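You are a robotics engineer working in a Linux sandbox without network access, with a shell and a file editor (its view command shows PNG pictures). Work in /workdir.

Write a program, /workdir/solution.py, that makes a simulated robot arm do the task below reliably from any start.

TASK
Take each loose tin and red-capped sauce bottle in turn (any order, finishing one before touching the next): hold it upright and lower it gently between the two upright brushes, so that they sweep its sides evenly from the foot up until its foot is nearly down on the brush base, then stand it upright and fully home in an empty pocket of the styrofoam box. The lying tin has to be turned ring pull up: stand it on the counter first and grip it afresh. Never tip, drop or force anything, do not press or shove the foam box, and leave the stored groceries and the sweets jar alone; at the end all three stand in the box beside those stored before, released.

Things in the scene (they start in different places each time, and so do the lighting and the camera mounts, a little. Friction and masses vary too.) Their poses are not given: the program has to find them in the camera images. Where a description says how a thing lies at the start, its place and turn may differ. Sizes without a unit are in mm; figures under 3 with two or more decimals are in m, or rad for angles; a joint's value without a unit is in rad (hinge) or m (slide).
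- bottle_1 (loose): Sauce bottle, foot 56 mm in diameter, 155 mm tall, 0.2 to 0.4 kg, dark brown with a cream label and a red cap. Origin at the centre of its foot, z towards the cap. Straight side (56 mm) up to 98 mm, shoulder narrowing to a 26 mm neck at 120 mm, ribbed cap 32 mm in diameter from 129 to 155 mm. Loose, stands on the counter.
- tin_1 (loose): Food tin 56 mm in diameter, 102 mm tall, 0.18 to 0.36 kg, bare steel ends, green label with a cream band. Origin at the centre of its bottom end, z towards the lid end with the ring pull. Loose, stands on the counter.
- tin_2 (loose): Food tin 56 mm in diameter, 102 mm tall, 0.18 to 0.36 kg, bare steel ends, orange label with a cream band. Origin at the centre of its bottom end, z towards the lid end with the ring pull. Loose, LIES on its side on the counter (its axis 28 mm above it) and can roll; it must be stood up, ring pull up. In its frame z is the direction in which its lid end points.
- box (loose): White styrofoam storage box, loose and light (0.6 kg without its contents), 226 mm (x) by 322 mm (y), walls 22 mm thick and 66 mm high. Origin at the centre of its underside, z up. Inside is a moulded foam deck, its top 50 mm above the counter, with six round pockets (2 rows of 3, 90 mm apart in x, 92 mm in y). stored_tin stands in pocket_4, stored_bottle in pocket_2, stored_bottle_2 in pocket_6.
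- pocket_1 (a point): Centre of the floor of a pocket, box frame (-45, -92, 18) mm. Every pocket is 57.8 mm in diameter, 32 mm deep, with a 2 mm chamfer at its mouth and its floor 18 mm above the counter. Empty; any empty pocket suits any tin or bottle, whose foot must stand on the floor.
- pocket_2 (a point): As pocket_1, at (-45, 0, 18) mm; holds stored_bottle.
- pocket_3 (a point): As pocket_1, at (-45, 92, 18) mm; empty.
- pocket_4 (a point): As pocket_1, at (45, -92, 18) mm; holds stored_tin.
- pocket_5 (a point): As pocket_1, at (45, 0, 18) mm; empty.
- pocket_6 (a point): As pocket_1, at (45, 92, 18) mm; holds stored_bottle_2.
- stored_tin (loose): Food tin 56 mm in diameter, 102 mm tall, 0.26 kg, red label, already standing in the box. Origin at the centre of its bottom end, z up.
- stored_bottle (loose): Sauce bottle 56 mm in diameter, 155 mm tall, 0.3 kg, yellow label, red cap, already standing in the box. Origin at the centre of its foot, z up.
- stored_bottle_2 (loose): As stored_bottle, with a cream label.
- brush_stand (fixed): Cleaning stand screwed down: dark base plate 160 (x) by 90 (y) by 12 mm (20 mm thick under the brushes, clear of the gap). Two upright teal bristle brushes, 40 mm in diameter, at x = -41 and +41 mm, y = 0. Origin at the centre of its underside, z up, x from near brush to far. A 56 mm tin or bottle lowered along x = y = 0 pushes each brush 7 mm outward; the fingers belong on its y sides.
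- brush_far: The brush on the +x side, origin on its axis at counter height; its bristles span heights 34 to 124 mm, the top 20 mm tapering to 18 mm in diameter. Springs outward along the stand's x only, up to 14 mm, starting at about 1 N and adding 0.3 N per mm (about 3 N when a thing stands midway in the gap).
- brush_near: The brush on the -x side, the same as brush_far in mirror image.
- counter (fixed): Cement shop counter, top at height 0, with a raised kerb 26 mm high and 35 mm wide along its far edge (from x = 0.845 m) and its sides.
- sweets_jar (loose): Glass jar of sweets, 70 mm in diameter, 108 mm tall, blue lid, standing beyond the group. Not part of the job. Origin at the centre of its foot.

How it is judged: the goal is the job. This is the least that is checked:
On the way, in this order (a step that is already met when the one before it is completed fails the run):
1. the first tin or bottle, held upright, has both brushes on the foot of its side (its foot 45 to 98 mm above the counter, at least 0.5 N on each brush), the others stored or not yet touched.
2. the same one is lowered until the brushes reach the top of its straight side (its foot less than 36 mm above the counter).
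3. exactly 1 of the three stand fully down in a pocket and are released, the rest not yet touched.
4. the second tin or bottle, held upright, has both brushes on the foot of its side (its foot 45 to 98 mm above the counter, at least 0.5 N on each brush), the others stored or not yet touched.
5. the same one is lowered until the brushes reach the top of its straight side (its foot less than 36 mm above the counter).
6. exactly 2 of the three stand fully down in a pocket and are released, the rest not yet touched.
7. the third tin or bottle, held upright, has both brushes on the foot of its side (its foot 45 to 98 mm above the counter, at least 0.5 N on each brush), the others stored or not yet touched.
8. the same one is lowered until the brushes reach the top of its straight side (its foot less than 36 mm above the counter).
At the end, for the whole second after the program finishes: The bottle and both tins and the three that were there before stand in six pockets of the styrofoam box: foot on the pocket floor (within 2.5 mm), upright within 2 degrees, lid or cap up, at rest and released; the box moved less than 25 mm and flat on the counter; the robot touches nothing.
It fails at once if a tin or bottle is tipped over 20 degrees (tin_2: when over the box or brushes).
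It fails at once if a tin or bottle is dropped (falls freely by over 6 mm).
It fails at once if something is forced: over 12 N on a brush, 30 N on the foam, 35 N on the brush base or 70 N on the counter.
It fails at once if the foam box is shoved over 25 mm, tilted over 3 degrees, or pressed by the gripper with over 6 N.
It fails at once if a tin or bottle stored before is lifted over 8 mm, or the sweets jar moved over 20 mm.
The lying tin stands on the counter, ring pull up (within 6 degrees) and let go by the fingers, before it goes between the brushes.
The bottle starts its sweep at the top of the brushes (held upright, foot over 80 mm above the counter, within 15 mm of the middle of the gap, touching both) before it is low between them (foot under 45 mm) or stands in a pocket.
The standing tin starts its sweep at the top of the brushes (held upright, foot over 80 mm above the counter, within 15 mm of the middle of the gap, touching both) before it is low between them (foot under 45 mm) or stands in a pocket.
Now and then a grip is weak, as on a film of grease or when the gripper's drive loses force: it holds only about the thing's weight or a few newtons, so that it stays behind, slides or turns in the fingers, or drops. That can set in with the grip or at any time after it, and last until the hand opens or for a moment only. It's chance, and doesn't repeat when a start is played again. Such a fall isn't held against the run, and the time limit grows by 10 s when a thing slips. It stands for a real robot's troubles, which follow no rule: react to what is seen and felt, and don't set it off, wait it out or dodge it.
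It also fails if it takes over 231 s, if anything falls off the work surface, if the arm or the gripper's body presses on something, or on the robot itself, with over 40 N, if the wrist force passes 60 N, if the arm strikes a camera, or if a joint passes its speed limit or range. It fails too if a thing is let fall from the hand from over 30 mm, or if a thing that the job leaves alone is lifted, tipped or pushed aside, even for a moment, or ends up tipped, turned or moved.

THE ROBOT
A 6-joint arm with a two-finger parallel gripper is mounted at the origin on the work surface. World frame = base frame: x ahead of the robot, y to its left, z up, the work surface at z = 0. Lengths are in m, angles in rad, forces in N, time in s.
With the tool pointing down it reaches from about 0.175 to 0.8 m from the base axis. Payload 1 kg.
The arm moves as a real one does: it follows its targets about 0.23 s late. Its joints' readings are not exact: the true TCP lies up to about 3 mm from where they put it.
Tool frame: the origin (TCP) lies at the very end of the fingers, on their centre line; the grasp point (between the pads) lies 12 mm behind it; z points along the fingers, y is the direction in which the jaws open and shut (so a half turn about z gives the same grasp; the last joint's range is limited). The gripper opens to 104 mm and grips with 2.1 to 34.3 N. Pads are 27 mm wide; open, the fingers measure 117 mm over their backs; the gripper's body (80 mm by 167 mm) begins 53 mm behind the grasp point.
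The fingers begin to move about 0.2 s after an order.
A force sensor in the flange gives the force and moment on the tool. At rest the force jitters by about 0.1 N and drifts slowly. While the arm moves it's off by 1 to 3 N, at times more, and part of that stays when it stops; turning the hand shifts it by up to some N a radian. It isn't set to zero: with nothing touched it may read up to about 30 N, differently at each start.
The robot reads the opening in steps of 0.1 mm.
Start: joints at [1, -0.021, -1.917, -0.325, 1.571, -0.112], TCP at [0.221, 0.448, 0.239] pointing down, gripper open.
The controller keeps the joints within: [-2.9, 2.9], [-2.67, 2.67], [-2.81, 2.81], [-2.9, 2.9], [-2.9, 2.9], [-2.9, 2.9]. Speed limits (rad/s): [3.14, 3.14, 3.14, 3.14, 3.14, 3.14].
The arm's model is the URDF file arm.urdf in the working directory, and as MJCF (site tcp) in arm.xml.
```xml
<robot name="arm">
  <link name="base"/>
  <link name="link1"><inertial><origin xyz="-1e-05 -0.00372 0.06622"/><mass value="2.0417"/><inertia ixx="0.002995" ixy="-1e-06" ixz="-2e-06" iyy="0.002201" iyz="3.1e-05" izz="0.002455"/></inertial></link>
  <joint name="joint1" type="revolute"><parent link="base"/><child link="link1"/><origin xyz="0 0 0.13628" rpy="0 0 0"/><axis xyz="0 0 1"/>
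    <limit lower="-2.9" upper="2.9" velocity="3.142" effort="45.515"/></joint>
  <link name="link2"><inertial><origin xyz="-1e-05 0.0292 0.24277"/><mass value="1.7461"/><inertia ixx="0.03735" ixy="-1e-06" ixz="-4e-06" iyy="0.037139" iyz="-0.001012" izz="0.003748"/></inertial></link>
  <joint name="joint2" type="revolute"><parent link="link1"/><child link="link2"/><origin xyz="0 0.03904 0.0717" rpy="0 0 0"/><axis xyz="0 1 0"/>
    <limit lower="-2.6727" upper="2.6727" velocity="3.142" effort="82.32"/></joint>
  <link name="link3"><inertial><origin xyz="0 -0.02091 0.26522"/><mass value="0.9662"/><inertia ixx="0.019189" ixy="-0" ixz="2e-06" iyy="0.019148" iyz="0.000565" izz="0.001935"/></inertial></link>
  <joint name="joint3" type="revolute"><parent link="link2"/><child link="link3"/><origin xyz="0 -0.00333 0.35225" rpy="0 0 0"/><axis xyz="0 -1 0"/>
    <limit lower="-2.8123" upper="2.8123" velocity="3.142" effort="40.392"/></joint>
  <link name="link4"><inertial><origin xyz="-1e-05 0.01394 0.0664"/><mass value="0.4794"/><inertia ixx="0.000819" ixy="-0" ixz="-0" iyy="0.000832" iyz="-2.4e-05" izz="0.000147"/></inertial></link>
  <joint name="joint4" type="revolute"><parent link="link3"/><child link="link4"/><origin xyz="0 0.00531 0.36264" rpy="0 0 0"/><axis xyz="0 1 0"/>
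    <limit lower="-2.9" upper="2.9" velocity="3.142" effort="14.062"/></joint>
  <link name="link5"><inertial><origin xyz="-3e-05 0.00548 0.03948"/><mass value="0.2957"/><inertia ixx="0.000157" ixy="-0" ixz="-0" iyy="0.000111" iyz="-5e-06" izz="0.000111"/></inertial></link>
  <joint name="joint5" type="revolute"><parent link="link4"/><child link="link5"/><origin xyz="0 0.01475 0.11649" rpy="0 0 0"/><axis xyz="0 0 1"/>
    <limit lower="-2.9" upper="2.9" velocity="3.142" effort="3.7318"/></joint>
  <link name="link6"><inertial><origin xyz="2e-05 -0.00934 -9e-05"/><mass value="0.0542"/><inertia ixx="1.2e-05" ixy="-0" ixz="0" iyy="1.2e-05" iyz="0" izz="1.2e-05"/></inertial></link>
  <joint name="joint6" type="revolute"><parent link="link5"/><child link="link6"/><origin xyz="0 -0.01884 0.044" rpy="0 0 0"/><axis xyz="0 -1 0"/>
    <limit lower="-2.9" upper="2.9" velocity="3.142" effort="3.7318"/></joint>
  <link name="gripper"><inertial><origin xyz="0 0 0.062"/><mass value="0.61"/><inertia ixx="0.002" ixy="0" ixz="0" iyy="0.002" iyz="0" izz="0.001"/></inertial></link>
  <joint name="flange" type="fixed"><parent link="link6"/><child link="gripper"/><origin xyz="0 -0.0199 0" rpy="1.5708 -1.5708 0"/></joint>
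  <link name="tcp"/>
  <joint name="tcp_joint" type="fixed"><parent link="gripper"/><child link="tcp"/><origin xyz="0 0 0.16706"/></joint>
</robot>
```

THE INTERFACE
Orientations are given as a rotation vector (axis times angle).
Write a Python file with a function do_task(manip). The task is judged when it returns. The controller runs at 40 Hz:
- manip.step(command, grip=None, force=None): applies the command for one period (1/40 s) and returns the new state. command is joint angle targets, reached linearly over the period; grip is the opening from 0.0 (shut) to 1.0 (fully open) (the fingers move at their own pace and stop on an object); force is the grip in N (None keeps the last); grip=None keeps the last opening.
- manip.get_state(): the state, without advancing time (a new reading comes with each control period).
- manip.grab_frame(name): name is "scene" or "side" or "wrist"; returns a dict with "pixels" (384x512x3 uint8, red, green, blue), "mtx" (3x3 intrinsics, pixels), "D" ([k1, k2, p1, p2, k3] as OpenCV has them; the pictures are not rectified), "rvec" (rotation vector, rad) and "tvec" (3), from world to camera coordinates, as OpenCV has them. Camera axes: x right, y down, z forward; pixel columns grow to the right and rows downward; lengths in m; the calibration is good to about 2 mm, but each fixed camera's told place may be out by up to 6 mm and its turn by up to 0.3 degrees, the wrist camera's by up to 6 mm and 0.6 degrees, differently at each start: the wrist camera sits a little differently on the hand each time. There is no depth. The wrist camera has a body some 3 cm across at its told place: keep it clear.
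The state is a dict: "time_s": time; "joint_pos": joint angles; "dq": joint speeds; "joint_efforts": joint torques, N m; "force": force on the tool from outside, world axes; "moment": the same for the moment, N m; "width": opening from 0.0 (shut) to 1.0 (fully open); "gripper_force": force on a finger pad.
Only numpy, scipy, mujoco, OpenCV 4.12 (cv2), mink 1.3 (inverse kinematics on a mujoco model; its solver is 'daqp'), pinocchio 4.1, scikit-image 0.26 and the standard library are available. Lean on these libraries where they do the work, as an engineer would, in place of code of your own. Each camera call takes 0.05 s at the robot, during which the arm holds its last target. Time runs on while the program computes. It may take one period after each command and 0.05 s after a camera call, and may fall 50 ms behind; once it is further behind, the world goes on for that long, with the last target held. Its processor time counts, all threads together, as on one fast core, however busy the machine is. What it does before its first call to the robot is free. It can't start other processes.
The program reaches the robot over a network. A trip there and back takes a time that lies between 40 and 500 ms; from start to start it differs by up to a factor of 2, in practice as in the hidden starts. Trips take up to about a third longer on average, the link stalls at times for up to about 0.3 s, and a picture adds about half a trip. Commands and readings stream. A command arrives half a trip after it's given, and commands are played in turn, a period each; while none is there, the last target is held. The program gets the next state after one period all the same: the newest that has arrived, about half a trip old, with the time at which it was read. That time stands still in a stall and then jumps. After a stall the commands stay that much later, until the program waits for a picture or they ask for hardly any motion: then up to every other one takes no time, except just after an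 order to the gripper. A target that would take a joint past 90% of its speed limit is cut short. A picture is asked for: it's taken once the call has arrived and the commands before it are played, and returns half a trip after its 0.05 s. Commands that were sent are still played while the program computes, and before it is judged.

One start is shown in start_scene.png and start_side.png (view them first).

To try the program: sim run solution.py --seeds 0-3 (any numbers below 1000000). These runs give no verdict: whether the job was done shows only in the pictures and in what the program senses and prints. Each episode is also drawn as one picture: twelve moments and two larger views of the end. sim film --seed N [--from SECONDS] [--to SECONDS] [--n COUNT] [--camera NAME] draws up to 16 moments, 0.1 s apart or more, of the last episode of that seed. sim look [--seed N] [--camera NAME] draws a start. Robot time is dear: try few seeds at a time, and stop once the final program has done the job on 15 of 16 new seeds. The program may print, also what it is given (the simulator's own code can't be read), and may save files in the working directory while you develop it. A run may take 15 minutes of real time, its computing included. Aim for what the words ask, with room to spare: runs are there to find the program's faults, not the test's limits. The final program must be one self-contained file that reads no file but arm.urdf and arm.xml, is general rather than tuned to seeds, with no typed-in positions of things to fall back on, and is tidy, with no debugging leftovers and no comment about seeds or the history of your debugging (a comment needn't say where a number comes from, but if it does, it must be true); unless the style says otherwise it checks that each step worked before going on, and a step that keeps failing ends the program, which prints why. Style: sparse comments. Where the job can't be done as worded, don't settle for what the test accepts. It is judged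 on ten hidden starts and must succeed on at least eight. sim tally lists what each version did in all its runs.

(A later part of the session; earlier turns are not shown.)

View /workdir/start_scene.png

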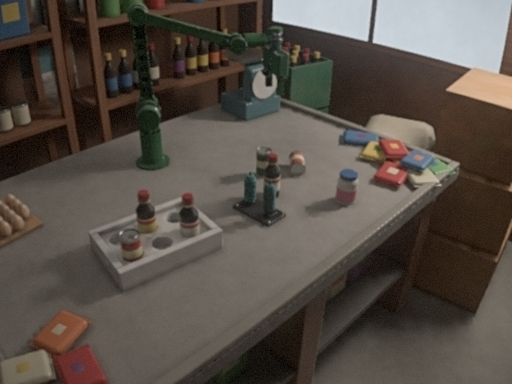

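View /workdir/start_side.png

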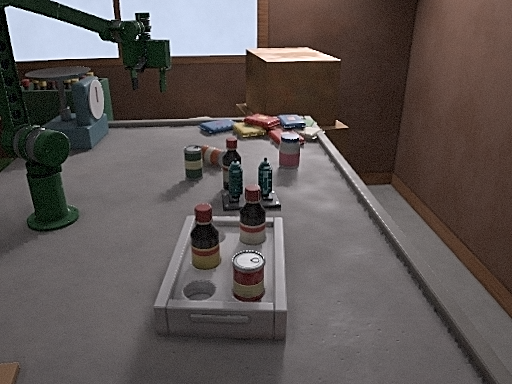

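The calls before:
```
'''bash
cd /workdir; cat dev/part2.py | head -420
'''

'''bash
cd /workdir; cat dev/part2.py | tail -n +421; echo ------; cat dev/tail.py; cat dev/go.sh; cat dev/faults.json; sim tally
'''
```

```text


# ---------------------------------------------------------------- motion

def eased(n):
    u = np.arange(1, n + 1) / n
    return u ** 3 * (10 - 15 * u + 6 * u ** 2)


def between(A, B, u):
    turn = Rotation.from_matrix(B[:3, :3] @ A[:3, :3].T).as_rotvec()
    return nudged(A, u * (B[:3, 3] - A[:3, 3]), u * turn)


def raised(T, height):
    return nudged(T, height * UP)


def pointing_down(p, yaw):
    return pose(p, yaw, 0, np.pi)


class Robot:
    """Moves the arm by the tracker's picture of the world. Joint angles here are corrected for their offsets."""

    def __init__(self, manip):
        self.manip, self.model = manip, Model()
        self.states = deque([manip.get_state()], maxlen=8)
        self.command = np.array(self.state["joint_pos"])
        self.opening, self.grasp_width, self.wary = OPENING, None, False
        frame = manip.grab_frame("wrist")
        self.tracker = Tracker(self.model, inv(self.model.fk(self.command)) @ Picture(frame, OPENING).told)
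        self.first_picture = self.develop(frame)

    @property
    def state(self):
        return self.states[-1]

    @property
    def q(self):
        return self.command + self.tracker.offsets

    @property
    def target(self):
        return self.model.fk(self.q)

    @property
    def actual(self):
        return self.model.fk(self.state["joint_pos"] + self.tracker.offsets)

    @property
    def width(self):
        return self.state["width"] * OPENING

    def mean(self, reading, n=8):
        return np.mean([state[reading] for state in list(self.states)[-n:]], 0)

    def step(self, q=None, **grip):
        if q is not None:
            self.command = q - self.tracker.offsets
        self.states.append(self.manip.step(self.command, **grip))

    def grip_fault(self):
        if self.grasp_width and self.width < self.grasp_width - 0.005:
            return "it slipped out of the fingers"
        if self.grasp_width and self.wary and self.mean("gripper_force", 4) < GRIP / 2:
            return "the grip went weak"

    def play(self, path, limit=None):
        """Follow a joint path; stop at a change in force over `limit`, and brake at a fault in the grip."""
        base = self.mean("force")
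        for i, q in enumerate(path):
            self.step(q)
            if limit and norm(self.mean("force", 3) - base) > limit:
                self.step(self.state["joint_pos"] + self.tracker.offsets)
                raise Failure("the hand met resistance")
            fault = self.grip_fault()
            if fault:
                for at in i + np.cumsum(np.linspace(1, 0, 12)):
                    self.step(np.array([np.interp(at, range(len(path)), joint) for joint in path.T]))
                raise Failure(fault)

    def wait(self, seconds):
        self.play(np.tile(self.q, (round(seconds / DT), 1)))

    def settle(self):
        """Wait until the readings show the arm at rest near its target."""
        calm = 0
        for i in range(80):
            self.step()
            near = norm(self.actual[:3, 3] - self.target[:3, 3]) < 0.0006 + 0.00005 * i
            calm = calm + 1 if near and np.abs(self.state["dq"]).max() < 0.01 else 0
            if calm >= 8:
                return

    def grip(self, opening, wait=True):
        """Move the fingers and wait until they stand still."""
        self.grasp_width, self.opening = None, opening
        start = self.width
        self.step(grip=opening / OPENING, force=GRIP)
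        for i in range(120 * wait):
            self.step()
            old = self.states[0]
            moved = abs(self.width - start) > 0.002 or abs(opening - start) < 0.003
            if moved and i > 8 and self.state["time_s"] - old["time_s"] > 0.1 and abs(self.state["width"] - old["width"]) < 0.003:
                return

    def develop(self, frame):
        picture = Picture(frame, self.width)
        picture.q = self.model.ik(picture.told @ inv(self.tracker.told_mount), self.command)
        self.tracker.aim(picture)
        return picture

    def look(self):
        self.wait(0.5)
        frame = self.manip.grab_frame("wrist")
        self.wait(DT)
        return self.develop(frame)

    def clearance(self, qs, ignore=(), width=None, poses=None, held=None):
        width = width or self.grasp_width or self.opening
        return min(self.model.clearance(q, width, poses or self.tracker.poses, held or self.tracker.held, ignore) for q in qs)

    def straight(self, q, T, n):
        """n + 1 joint vectors that take the tool straight from q to T, or None."""
        if q is None:
            return None
        start, qs = self.model.fk(q), [q]
        for u in np.arange(1, n + 1) / n:
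            qs.append(self.model.ik(between(start, T, u), qs[-1]))
            if qs[-1] is None or not self.model.allowed(qs[-1]):
                return None
        return np.array(qs)

    def line_to(self, T):
        start = self.target
        turn = Rotation.from_matrix(T[:3, :3] @ start[:3, :3].T).magnitude()
        qs = self.straight(self.q, T, 2 + int(norm(T[:3, 3] - start[:3, 3]) / 0.025 + turn / 0.15))
        if qs is None:
            raise Failure("a straight move leaves the arm's reach")
        return qs

    def timed(self, qs, speed):
        """A smooth timing of a joint path, with `speed` as the tool's top speed."""
        length = norm(np.diff([self.model.fk(q)[:3, 3] for q in qs], axis=0), axis=1).sum()
        turns = np.abs(np.diff(qs, axis=0)).max(0) * (len(qs) - 1)
        seconds = max(0.3, 1.875 * length / speed, np.sqrt(5.8 * length / ACCELERATION), 1.875 * (turns / JOINT_SPEED).max())
        return CubicSpline(np.linspace(0, 1, len(qs)), qs)(eased(int(np.ceil(seconds / DT))))

    def move(self, T, speed=0.3, limit=None):
        self.play(self.timed(self.line_to(T), speed), limit)

    def back_off(self, distance):
        self.move(self.target @ pose(-distance * UP), 0.2)

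    def travel(self, T):
        """Go to T by the lowest route that clears everything."""
        start = self.target
        for level in min(start[2, 3], T[2, 3]) + np.arange(0, 0.4, 0.02):
            A, B = (raised(X, max(level - X[2, 3], 0)) for X in (start, T))
            a, b = self.model.ik(A, self.q), self.model.reach(B)
            if a is None or b is None:
                continue
            qs = np.linspace(a, b, 4 + int(norm(B[:3, 3] - A[:3, 3]) / 0.02 + np.abs(b - a).max() / 0.2))
            if all(self.clearance([q]) > 0.018 for q in qs):
                if A[2, 3] > start[2, 3] + 1e-4:
                    self.move(A)
                    self.wait(0.15)
                self.play(self.timed(qs, 0.45 if self.tracker.held else 0.8))
                if B[2, 3] > T[2, 3] + 1e-4:
                    self.wait(0.15)
                    self.move(T, 0.2)
                return
        raise Failure("there is no clear route")

    def view(self, eye, spot, yaw=0.0):
        """A picture from `eye` of `spot`, with the top of the picture towards `yaw`."""
        z = np.subtract(spot, eye) / norm(np.subtract(spot, eye))
        x = np.cross(z, (np.cos(yaw), np.sin(yaw), 0))
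        camera = pose(eye)
        camera[:3, :3] = np.c_[x / norm(x), np.cross(z, x / norm(x)), z]
        self.travel(camera @ inv(self.tracker.poses["mount"]))
        return self.look()

    def probe(self, depth, speed):
        """Creep down by `depth`. At a contact, stop, ease off and return the change in force and moment."""
        self.settle()
        start, force, moment = self.target, self.mean("force"), self.mean("moment")
        qs = self.line_to(raised(start, -depth))
        path = CubicSpline(np.linspace(0, 1, len(qs)), qs)(np.linspace(0, 1, round(depth / speed / DT)))
        for q in (*path, *[path[-1]] * 24):
            self.step(q)
            if (self.mean("force", 3) - force)[2] > TOUCH:
                for _ in range(8):
                    self.step()
                felt = self.mean("force") - force, self.mean("moment") - moment
                if felt[0][2] > TOUCH:
                    self.move(raised(start, self.actual[2, 3] - start[2, 3]))
                    return felt
        return None


# ---------------------------------------------------------------- the job

class Job:
    def __init__(self, manip):
        self.robot = Robot(manip)
        self.tracker, self.model = self.robot.tracker, self.robot.model
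        self.poses, self.swept, self.last_known = self.tracker.poses, set(), None

    def run(self):
        self.survey()
        # The tall bottle is in the hand's way, and the lying tin needs the most room.
        for name in ("bottle", "tin_1", "tin_2"):
            self.handle(name)
        print("All three are swept and stand in the box.")

    def handle(self, name):
        for attempt in range(ATTEMPTS):
            try:
                if attempt:
                    self.let_go(name)
                    if self.find_again(name):
                        return
                for _ in range(2):
                    if lean(self.poses[name]) > 0.5:
                        self.stand_up(name)
                self.pick(name)
                if name not in self.swept:
                    self.sweep(name)
                return self.store(name)
            except Failure as failure:
                print(f"{name} at {self.robot.state['time_s']:.0f} s: {failure}")
        raise Failure(f"{name} could not be stored in {ATTEMPTS} attempts")

    # ------------------------------------------------------------ finding things

    def room(self, points, names):
        """How far points are from the footprints of the named things."""
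        gaps = np.full(len(points), np.inf)
        for name in set(names) & set(self.poses):
            T = self.poses[name]
            if name in ("box", "stand"):
                half = (0.113, 0.161) if name == "box" else (0.08, 0.045)
                gap = norm(np.maximum(np.abs(apply(inv(T), points)[:, :2]) - half, 0), axis=1)
            else:
                axis = apply(T, np.outer(np.linspace(0, HEIGHT.get(name, 0), 5), UP))
                gap = norm(points[:, None, :2] - axis[:, :2], axis=2).min(1) - 0.035
            gaps = np.minimum(gaps, gap)
        return gaps

    def free_spots(self, name, near, room=0.085):
        spots = np.mgrid[0.3:0.7:0.02, -0.44:0.45:0.02, 0:1].reshape(3, -1).T
        spots = spots[(self.room(spots, set(THINGS) - {name}) > room) & (norm(spots, axis=1) < 0.66)]
        return spots[np.argsort(norm(spots - near, axis=1))]

    def free_pockets(self):
        """The empty pockets; first comes one that leaves little room for the hand, to suit the tall bottle."""
        return [number for number in (3, 1, 5) if number not in self.tracker.filled]

    def pocket(self, number):
        return self.poses["box"] @ pose(POCKETS[number])

    def scan(self, aside=(0, 0)):
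        return [self.robot.view((*np.add(eye, aside), 0.57), (*spot, 0)) for eye, spot in SURVEY]

    def try_pose(self, name, T, pictures):
        """Fit a guessed pose to the two pictures that show it best. Returns the share of edges found, and the pose."""
        trial = self.tracker.fork()
        trial.put(name, T, 0.005, 0.05 if lean(T) > 0.5 or name in ("box", "stand") else 0)
        visible = [colour_match(name, [T], [picture])[1][0] for picture in pictures]
        best = [pictures[i] for i in np.argsort(visible)[::-1][:2] if visible[i] > 0.5 * max(visible)]
        shares = [trial.update(picture, [name])[name] for picture in best]
        return np.mean(shares or 0), trial.poses[name]

    def spot(self, name, pictures, attitudes=(False,)):
        """Place a thing, standing (False) or lying (True), by its colours and edges. Returns whether it was seen."""
        for picture in pictures:
            self.tracker.aim(picture)
        others = ["box", "stand"] if name in HEIGHT else ["box"] * (name != "box")
        found = [f for lying in attitudes for f in search(name, pictures, lying, lambda p: self.room(p, others) > 0)]
        for score, T in sorted(found, key=lambda f: -f[0]):
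            # Colours do not tell a lying tin's ends apart, but edges do: its band is off centre, towards the lid.
            ends = [T, T @ pose(HEIGHT[name] * UP, pitch=np.pi)] if lean(T) > 0.5 and name != "bottle" else [T]
            *other, (share, T) = sorted((self.try_pose(name, end, pictures) for end in ends), key=lambda f: f[0])
            print("  spot", name, T[:3, 3], "%.1f %.1f %.2f" % (lean(T), score, share), [round(o[0], 2) for o in other])
            if score > 1 and share > 0.62 and all(share > o + 0.05 for o, _ in other):
                self.tracker.put(name, T, 0.004, 0.04 if lean(T) > 0.5 or name in ("box", "stand") else 0)
                return True
        return False

    def fit(self, picture, name, *others):
        trial = self.tracker.fork()
        if trial.update(picture, [name, *others])[name] < 0.55:
            raise Failure(f"the outline of {name} is not as expected")
        self.tracker.adopt(trial)

    def survey(self):
        robot = self.robot
        pictures = [robot.first_picture, *self.scan()]

        def find(name):
            attitudes = (name == "tin_2",)
            if not self.spot(name, pictures, attitudes):
                pictures.extend(self.scan(aside=(0.04, -0.1)))
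                if not self.spot(name, pictures, attitudes):
                    raise Failure(f"{name} is not to be seen")

        self.fit(max(pictures, key=lambda p: self.tracker.fork().update(p, ["pads"])["pads"]), "pads")
        find("box")
        middle = self.poses["box"][:3, 3]
        # Two views with the hand turned between them tell the camera's mount from the box's place.
        for turn in (-0.6, 1.5):
            self.fit(robot.view(middle + 0.46 * UP, middle, heading(middle) + turn), "box", "pads")
        for name in ("stand", "jar", *HEIGHT):
            find(name)
        middle = self.poses["stand"][:3, 3]
        self.fit(robot.view(middle + 0.42 * UP, middle), "stand")

    def find_again(self, name):
        """Find a thing that was dropped or put aside. Returns whether it is already stored."""
        robot, tracker = self.robot, self.tracker
        self.last_known = self.poses.pop(name, self.last_known)
        robot.move(raised(robot.target, max(0.26 - robot.target[2, 3], 0)))
        middle = apply(self.last_known, 0.05 * UP) * [1, 1, 0]
        middle *= np.clip(norm(middle), 0.35, 0.6) / norm(middle)
        side = np.cross(UP, middle) / norm(middle)
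        pictures = [robot.view(middle + 0.48 * UP + s * side, middle, heading(middle)) for s in (0.19, -0.19)]
        places = [(number, self.pocket(number), 0.003) for number in self.free_pockets()]
        places.append((None, self.poses["stand"] @ pose(PLATE * UP), 0.012))
        if self.room(self.last_known[None, :3, 3], ["box", "stand"])[0] > RADIUS:
            places.append((None, at_rest(self.last_known), 0.015))
        for number, T, tolerance in places:
            share, seen = self.try_pose(name, T, pictures)
            print("  place", number, share, (seen - T)[:3, 3] * 1e3)
            if share > 0.72 and norm(seen[:3, 3] - T[:3, 3]) < tolerance:
                tracker.put(name, seen, 0.003)
                return bool(number) and name in self.swept and self.confirm_stored(name, number)
        if self.spot(name, pictures, (False, True)) or self.spot(name, pictures + self.scan(), (False, True)):
            return False
        raise Failure("it is not to be seen on the counter, between the brushes or in a pocket")

    def confirm_stored(self, name, number):
        """Look from above whether a thing stands fully down in a pocket."""
        robot, home = self.robot, self.pocket(number)
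        robot.travel(pointing_down(home[:3, 3] + (HEIGHT[name] + 0.08) * UP, heading(robot.target[:3, 0])))
        self.tracker.put(name, home, 0.001)
        self.tracker.loosen(name, [0, 0, 0.003, 0, 0, 0])
        self.fit(robot.look(), name, "box")
        error = (self.poses[name] - self.pocket(number))[:3, 3]
        print("  stored", error * 1e3)
        if norm(error[:2]) > 0.003 or abs(error[2]) > 0.003:
            return False
        self.tracker.put(name, self.pocket(number), 0.001)
        self.tracker.filled.add(number)
        return True

    # ------------------------------------------------------------ the thing in the hand

    def take(self, name, grasp, width):
        """Go in, close the fingers, which bring the thing to their middle, and lift it a little."""
        robot, tracker = self.robot, self.tracker
        robot.move(grasp @ pose(-0.05 * UP))
        robot.move(grasp, 0.1, limit=10)
        robot.settle()
        T = inv(robot.actual) @ self.poses[name]
        robot.grip(0.0)
        if abs(robot.width - width) > 0.004:
            raise Failure("the fingers did not close on it")
        axis = T[:3, 2] * [1, 0, 1] / norm(T[::2, 2])
        self.poses[name] = nudged(T, (0, -T[1, 3], 0), np.cross(T[:3, 2], axis))
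        tracker.held, robot.grasp_width, robot.wary = name, robot.width, True
        tracker.forget(name, np.zeros(6))
        robot.wait(0.1)
        robot.move(raised(robot.target, 0.01), 0.04)
        self.check_hold(name)

    def see_hold(self, picture, name):
        """The held thing's pose in the hand as a picture shows it."""
        def attempt(T, slide, turn):
            trial = self.tracker.fork()
            trial.poses[name] = T
            trial.let_slip(slide, turn)
            return trial.update(picture, [name])[name], trial.score, trial.poses[name]

        T = self.poses[name]
        close, wide = attempt(T, 0.0015, 0.01), attempt(T, 0.009, 0.06)
        best = wide if wide[1] > 1.13 * close[1] else close
        print("  hold %.1f %.2f %.2f %.2f" % (self.robot.state["time_s"], best[0], best[1], wide[1] / close[1]), (best[2] - T)[:3, 3] * 1e3, end=" ")
        if best[0] < 0.6:
            pads = pose(-0.012 * UP)
            starts = [pads @ pose(pitch=turn) @ inv(pads) @ T @ pose(-slide * UP)
                      for turn in np.arange(-6, 7) * 0.15 for slide in (0, 0.016)]
            best = max([best] + [attempt(start, 0.006, 0.06) for start in starts], key=lambda found: found[0])
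        if best[0] < 0.6:
            raise Failure("it is not seen in the hand")
        return best[2]

    def check_hold(self, name, *landmarks):
        """Look at the held thing, and at the landmarks under it. Returns its pose in the world."""
        picture, before = self.robot.look(), self.poses[name]
        seen = self.see_hold(picture, name)
        change, square = inv(before) @ seen, before[2, 2] < -0.95
        if abs(change[2, 3]) > (0.0028 if square else 0.004) or norm(change[:2, 3]) > (0.0016 if square else 0.004):
            self.poses[name] = seen
            if self.robot.wary or lean(self.robot.target @ seen) > 0.06:
                raise Failure("it moved in the fingers")
        if landmarks:
            self.fit(picture, *landmarks)
        print()
        return self.tracker.tool(picture.q) @ self.poses[name]

    def holding_at(self, name, foot, yaw):
        """The tool pose, with its x towards `yaw`, that has the held thing upright with its foot at `foot`."""
        tool = pointing_down(foot, yaw)
        tool = nudged(tool, turn=rotation_between((tool @ self.poses[name])[:3, 2], UP))
        return nudged(tool, foot - (tool @ self.poses[name])[:3, 3])

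    def best_yaw(self, tool_at, room, enough):
        """The yaw for `tool_at(yaw)` that leaves enough room, or else the most, and takes little turning."""
```

```text
        options = []
        for yaw in heading(self.poses["box"][:3, 0]) + np.arange(24) * np.pi / 12:
            q = self.model.reach(tool_at(yaw))
            if q is not None and (gap := room(q)) > 0.003:
                options.append((min(gap, enough) - 0.0005 * (abs(q[5] - self.robot.q[5]) + abs(q[5])), yaw))
        if not options:
            raise Failure("there is no room for the hand")
        return max(options)[1]

    def release(self, name, opening, distance):
        robot = self.robot
        if self.tracker.held:
            self.poses[name], self.tracker.held = robot.actual @ self.poses[name], None
        robot.grip(opening)
        if robot.width < opening - 0.004:
            raise Failure("the fingers did not open")
        robot.back_off(distance)
        robot.grip(OPENING, wait=False)

    def set_down(self, name, floor, doubt):
        """Turn the held thing to stand or lie, whichever is nearer, and lower it until it is felt on the floor."""
        robot, tool = self.robot, self.robot.target

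        def lowered(tool):
            T = tool @ self.poses[name]
            return raised(tool, floor - T[2, 3] - min(HEIGHT[name] * T[2, 2], 0) + RADIUS * np.sin(lean(T)))

        axis = (tool @ self.poses[name])[:3, 2]
        end = lowered(nudged(tool, turn=rotation_between(axis, UP if axis[2] > 0.6 else axis * [1, 1, 0])))
        path = robot.straight(robot.q, end, 3)
        if path is None or robot.clearance(path, [name]) < 0.004:
            end = lowered(tool)
        start = min(doubt, max(tool[2, 3] - end[2, 3], 0))
        robot.move(raised(end, start), 0.1)
        felt = robot.probe(start + 0.004, 0.003 + doubt / 5)
        print("  down", (robot.target - end)[2, 3] * 1e3, felt)
        return felt

    def let_go(self, name):
        """After a fault: put down safely whatever is still in the hand, and draw the hand back."""
        robot, tracker = self.robot, self.tracker
        robot.wary = False
        if not tracker.held or robot.grip_fault():
            return self.release(name, min(robot.width + 0.016, OPENING), 0.08 * (robot.target[2, 3] < 0.25))
        T, floor = robot.target @ self.poses[name], 0.0
        if norm((T - self.poses["stand"])[:2, 3]) < 0.012 and T[2, 3] < 0.11:
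            floor = PLATE
        elif self.room(T[None, :3, 3], set(THINGS) - {name})[0] < 0.06 and T[2, 3] > (0.015 if lean(T) < 0.5 else 0.05):
            spot = self.free_spots(name, T[:3, 3])[0]
            yaw = self.best_yaw(lambda yaw: self.holding_at(name, spot, yaw),
                                lambda q: robot.clearance([q], [name], OPENING), 0.025)
            robot.travel(self.holding_at(name, spot + 0.04 * UP, yaw))
        picture = robot.look()
        try:
            self.poses[name], doubt = self.see_hold(picture, name), 0.006
        except Failure:
            doubt = 0.03
        self.set_down(name, floor, doubt)
        self.release(name, robot.width + 0.02, 0.08)

    # ------------------------------------------------------------ the steps

    def pick(self, name):
        robot = self.robot
        depth, width = (0.024, 0.032) if name == "bottle" else (0.032, 2 * RADIUS)

        def grasp(yaw):
            return pointing_down(self.poses[name][:3, 3] + (HEIGHT[name] - depth) * UP, yaw)

        yaw = self.best_yaw(grasp, lambda q: robot.clearance([q], [name], width + 0.024), 0.025)
        robot.travel(raised(grasp(yaw), depth + 0.06))
        # The second look is from squarely above it, should the first have been well off.
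        for _ in range(2):
            expected = self.poses[name]
            self.tracker.put(name, expected, 0.005)
            picture = robot.look()
            self.fit(picture, name)
            if norm((self.poses[name] - expected)[:3, 3]) < 0.006:
                break
            robot.move(raised(grasp(yaw), depth + 0.06))
        if name != "bottle" and not picture.shows_ring_pull(self.poses[name]):
            raise Failure("its ring pull is not on top")
        robot.grip(width + 0.024, wait=False)
        self.take(name, grasp(yaw), width)

    def sweep(self, name):
        robot, stand = self.robot, self.poses["stand"]
        yaw = heading(stand[:3, 0] * np.sign(stand[:3, 0] @ stand[:3, 3]))

        def at(height):
            return self.holding_at(name, self.poses["stand"][:3, 3] + height * UP, yaw)

        robot.travel(at(0.155))
        self.check_hold(name, "stand")
        robot.move(at(0.13), 0.1)
        robot.move(at(0.023), 0.06, limit=12)
        if self.check_hold(name)[2, 3] > 0.028:
            raise Failure("it did not get down between the brushes")
        self.swept.add(name)
        robot.move(at(0.155), 0.12, limit=15)
        self.check_hold(name)

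    def align(self, name, number, offset):
        """Bring the foot just above a pocket's mouth, by looking. Returns its height."""
        robot = self.robot
        for _ in range(4):
            T = self.check_hold(name, "box")
            error = self.pocket(number)[:3, 3] + offset + (DECK + 0.004 - POCKETS[number][2]) * UP - T[:3, 3]
            print("  error", error * 1e3)
            tool = nudged(robot.target, turn=rotation_between(T[:3, 2], UP) * (lean(T) > 0.008))
            robot.move(nudged(tool, error + ((robot.target - tool) @ self.poses[name])[:3, 3]), 0.1)
            if norm(error[:2]) < 0.0004 and abs(error[2]) < 0.003:
                return
        raise Failure("it does not stay lined up with the pocket")

    def store(self, name):
        robot, number = self.robot, self.free_pockets()[0]
        opening, floor = robot.grasp_width + 0.016, POCKETS[number][2]

        def at(yaw, height):
            return self.holding_at(name, self.pocket(number)[:3, 3] + (height - floor) * UP, yaw)

        yaw = self.best_yaw(lambda yaw: at(yaw, floor),
                            lambda q: robot.clearance([q], [name], opening), 0.015)
        robot.travel(at(yaw, DECK + 0.045))
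        # From here the pocket is the nearest place to put it, also with a weak grip.
        robot.wary = False
        self.tracker.loosen("box", [0.001, 0.001, 0, 0, 0, 0.003])
        self.check_hold(name, "box")
        robot.move(at(yaw, DECK + 0.004), 0.1)
        offset = np.zeros(3)
        for _ in range(5):
            self.align(name, number, offset)
            hover = robot.target
            felt = robot.probe(0.014, 0.006)
            if felt is None:
                break
            # The foot caught on the rim: its moment points to the side with room.
            flange_to_foot = hover[:3, :3] @ (self.poses[name][:3, 3] + 0.167 * UP)
            away = np.cross(felt[1] - np.cross(flange_to_foot, felt[0]), UP)
            offset = offset / 2 + 0.0008 * away / norm(away)
            print(f"{name} caught on the pocket's rim; trying again", felt, offset * 1e3)
            robot.move(hover, 0.05)
            self.tracker.loosen("box", [0.001, 0.001, 0, 0, 0, 0.003])
        else:
            raise Failure("it keeps catching on the pocket's rim")
        seat = raised(hover, floor - DECK - 0.004)
        robot.move(raised(seat, 0.003), 0.025, limit=9)
        felt = robot.probe(0.007, 0.0025)
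        print("  seat", (robot.target - seat)[2, 3] * 1e3, felt)
        if robot.target[2, 3] - seat[2, 3] > 0.0025:
            raise Failure("it jammed short of the pocket's floor")
        self.release(name, opening, 0.1)
        if not self.confirm_stored(name, number):
            raise Failure("it is not fully home")

    def stand_up(self, name):
        """Stand a lying thing on the counter or, if it is hemmed in, lay it in the open."""
        robot, tracker = self.robot, self.tracker
        middle = apply(self.poses[name], HEIGHT[name] / 2 * UP)
        picture = robot.view(middle + 0.32 * UP, middle, heading(middle))
        if not self.spot(name, [picture], (True,)):
            raise Failure("it no longer lies where it was")
        self.fit(picture, name, "jar")

        plan = self.plan_turn(name, upright=True) or self.plan_turn(name, upright=False)
        if not plan:
            raise Failure("there is no room to pick it up")
        in_hand, end = plan
        robot.travel(self.poses[name] @ inv(in_hand) @ pose(-0.08 * UP))
        tracker.loosen(name, [0.003, 0.003, 0, 0, 0, 0.02])
        self.fit(robot.look(), name)
        grasp = self.poses[name] @ inv(in_hand)
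        robot.grip(SLANT_OPENING, wait=False)
        self.take(name, grasp, 2 * RADIUS)
        robot.move(raised(grasp, 0.06), 0.2)
        robot.move(raised(end, 0.03), 0.25)
        robot.wary = False
        self.poses[name] = self.see_hold(robot.look(), name)
        if self.set_down(name, 0.0, 0.004) is None:
            raise Failure("the counter was not felt")
        self.release(name, SLANT_OPENING, 0.08)
        tracker.put(name, at_rest(self.poses[name]))

    def plan_turn(self, name, upright):
        """A slanting grip on a lying thing (its pose in the tool frame), and a tool pose that puts it on a free spot."""
        robot, T = self.robot, self.poses[name]
        slants = (-0.35, -0.6, 0.0) if not upright else (0.35, 0.2) if name == "bottle" else (0.6, 0.35, 0.8)
        height = 0.04 if not upright else 0.075 if name == "bottle" else 0.064
        axis, point = T[:3, 2], apply(T, height * UP)
        across, spots = np.cross(UP, axis), self.free_spots(name, point, 0.085 if upright else 0.15)
        rest = nudged(T, -T[:3, 3], -np.pi / 2 * across) if upright else nudged(T, RADIUS * UP - point)
        # Rolling the hand about the thing's axis lifts its housing over a near neighbour.
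        for margin, roll, slant, side in product((0.014, 0.007), (0, 0.15, -0.15, 0.3, -0.3), slants, (1, -1)):
            z = -np.cos(slant) * UP - np.sin(slant) * axis
            grasp = pose(point)
            grasp[:3, :3] = np.c_[np.cross(side * across, z), side * across, z]
            grasp = nudged(grasp, turn=roll * axis) @ pose((0.012 - 0.025 * abs(roll)) * UP)
            q = self.model.reach(grasp)
            approach = robot.straight(q, grasp @ pose(-0.08 * UP), 4)
            if approach is None or robot.clearance(approach, [name], SLANT_OPENING) < margin:
                continue
            in_hand, lift = inv(grasp) @ T, robot.straight(q, raised(grasp, 0.06), 3)
            if lift is None or robot.clearance(lift, [name], 2 * RADIUS) < margin:
                continue
            carrying = {**self.poses, name: in_hand}
            for spot, yaw in product(spots[:40:13], (0, 0.6, -0.6, 1.2, -1.2, 1.8, -1.8, 2.4, -2.4)):
                end = pose(spot, yaw) @ rest @ inv(in_hand)
                turn = robot.straight(lift[-1], raised(end, 0.03), 10)
                if turn is None or robot.clearance(turn, [], 2 * RADIUS, carrying, name) < margin:
                    continue
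                leave = robot.straight(self.model.ik(end, turn[-1]), end @ pose(-0.08 * UP), 2)
                if leave is not None and robot.clearance(leave, [name], OPENING) > 0.014:
                    print("  plan", margin, roll, slant, side, spot, yaw)
                    return in_hand, end
        return None


def do_task(manip):
    try:
        Job(manip).run()
    except Failure as failure:
        print("Gave up:", failure)
------


import pickle as _pk, os as _os
np.set_printoptions(precision=2,suppress=True,linewidth=200,legacy='1.25')
_inner=do_task
def do_task(manip):
    log={'calls':[],'fits':[]}
    import json
    faults=[]
    if _os.path.exists('dev/faults.json'):
        for i,f in enumerate(json.load(open('dev/faults.json'))):
            try: _os.mkdir('dev/lock/%d'%i); faults=f; break
            except OSError: pass
    print('FAULTS',faults); F={'t0':None,'on':None,'n':0,'grip':1.}
    jobs=[]; hd=Job.take
    def take(self,name,*a): F['key']=name+('L' if lean(self.poses[name])>.5 else ''); return hd(self,name,*a)
    Job.take=take
    def inject(grip,force):
        F['n']+=1
        if grip is not None:
            F['grip']=grip; F['t0']=F['n'] if grip==0 else None; F['on']=None
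        if F['t0']:
            t=(F['n']-F['t0'])/40
            for f in faults:
                if f[0]==F['key'] and t>=f[1] and not F['on']:
                    faults.remove(f); F['on']=f; print('INJECT',f,log['calls'][-1][1].get('time_s'))
                    return (grip,2.1) if f[2]!='open' else (log['w']+.04,force)
            if F['on'] and t>F['on'][1]+F['on'][3]: F['on']=None; return 0.,25.
        return grip,force
    class Rec:
        def get_state(self):
            s=manip.get_state(); log['calls'].append(('state',s)); return s
        def step(self,c,grip=None,force=None):
            grip,force=inject(grip,force); s=dict(manip.step(c,grip=grip,force=force)); log['w']=s['width']
            if F['on'] and F['on'][2]!='drive' or 'hide' in F and F['n']<F['hide']: s['gripper_force']=25.
            if F['on'] and F['on'][2]!='drive': F['hide']=F['n']+20
            log['calls'].append(('step',s,np.array(c),grip,force)); return s
        def grab_frame(self,n):
            f=manip.grab_frame(n); log['calls'].append(('frame',f)); return f
    up=Tracker.update
    def update(self,picture,names):
        r=up(self,picture,names)
        log['fits'].append(dict(frame=picture.raw,q=picture.q,width=picture.width,t=[c for c in log['calls'][-3:] if c[0]!='frame'][-1][1]['time_s'],names=names,r=r,debug=getattr(self,'debug',None),dbg2=getattr(self,'dbg2',None),poses=dict(self.poses),held=self.held,offsets=self.offsets,sag=self.sag,P=self.P.copy()))
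        return r
    Tracker.update=update
    ini=Picture.__init__
    def init(self,frame,width): ini(self,frame,width); self.raw=frame
    Picture.__init__=init
    try: _inner(Rec())
    finally:
        k=len([f for f in _os.listdir('data') if f.startswith('r_')]); print('LOG',k)
        _pk.dump(log,open('data/r_%d.pkl'%k,'wb'))
cd /workdir; rm -rf dev/lock; mkdir dev/lock; cat dev/part1.py dev/part2.py > dev/lib.py; cat dev/lib.py dev/tail.py > dev/run.py; sim run dev/run.py --seeds $1
[[["bottle",0.0,"drive",99],["tin_1",6.5,"open",0.6]],
 [["bottle",2.8,"open",0.6],["tin_2L",3.2,"open",0.6]],
 [["tin_1",2.8,"open",0.6],["tin_2",6.0,"grease",99]]]
version 1, dev/probe0.py: 1 runs, on seeds 0; peak wrist force 1 N, highest fall 0 mm, largest shift of a thing to be left alone 0 mm
version 2, dev/probe1.py: 6 runs, on seeds 0-5; peak wrist force 2 N, highest fall 0 mm, largest shift of a thing to be left alone 0 mm
version 3, dev/probe2.py: 5 runs, on seeds 6-10; peak wrist force 2 N, highest fall 0 mm, largest shift of a thing to be left alone 0 mm
version 4, dev/probe2.py: 4 runs, on seeds 6-9; peak wrist force 2 N, highest fall 0 mm, largest shift of a thing to be left alone 0 mm
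version 5, dev/run.py: 1 runs, on seeds 0; peak wrist force 7 N, highest fall 0 mm, largest shift of a thing to be left alone 0 mm
version 6, dev/run.py: 4 runs, on seeds 1-4; peak wrist force 30 N, highest fall 0 mm, largest shift of a thing to be left alone 0 mm
version 7, dev/run.py: 2 runs, on seeds 4-5; peak wrist force 9 N, highest fall 0 mm, largest shift of a thing to be left alone 0 mm
version 8, dev/run.py: 4 runs, on seeds 5-8; peak wrist force 2 N, highest fall 0 mm, largest shift of a thing to be left alone 0 mm
version 9, dev/run.py: 2 runs, on seeds 5-6; peak wrist force 9 N, highest fall 0 mm, largest shift of a thing to be left alone 0 mm
version 10, dev/run.py: 3 runs, on seeds 7-9; peak wrist force 11 N, highest fall 97 mm, largest shift of a thing to be left alone 0 mm
The program as it stands hasn't run.
```

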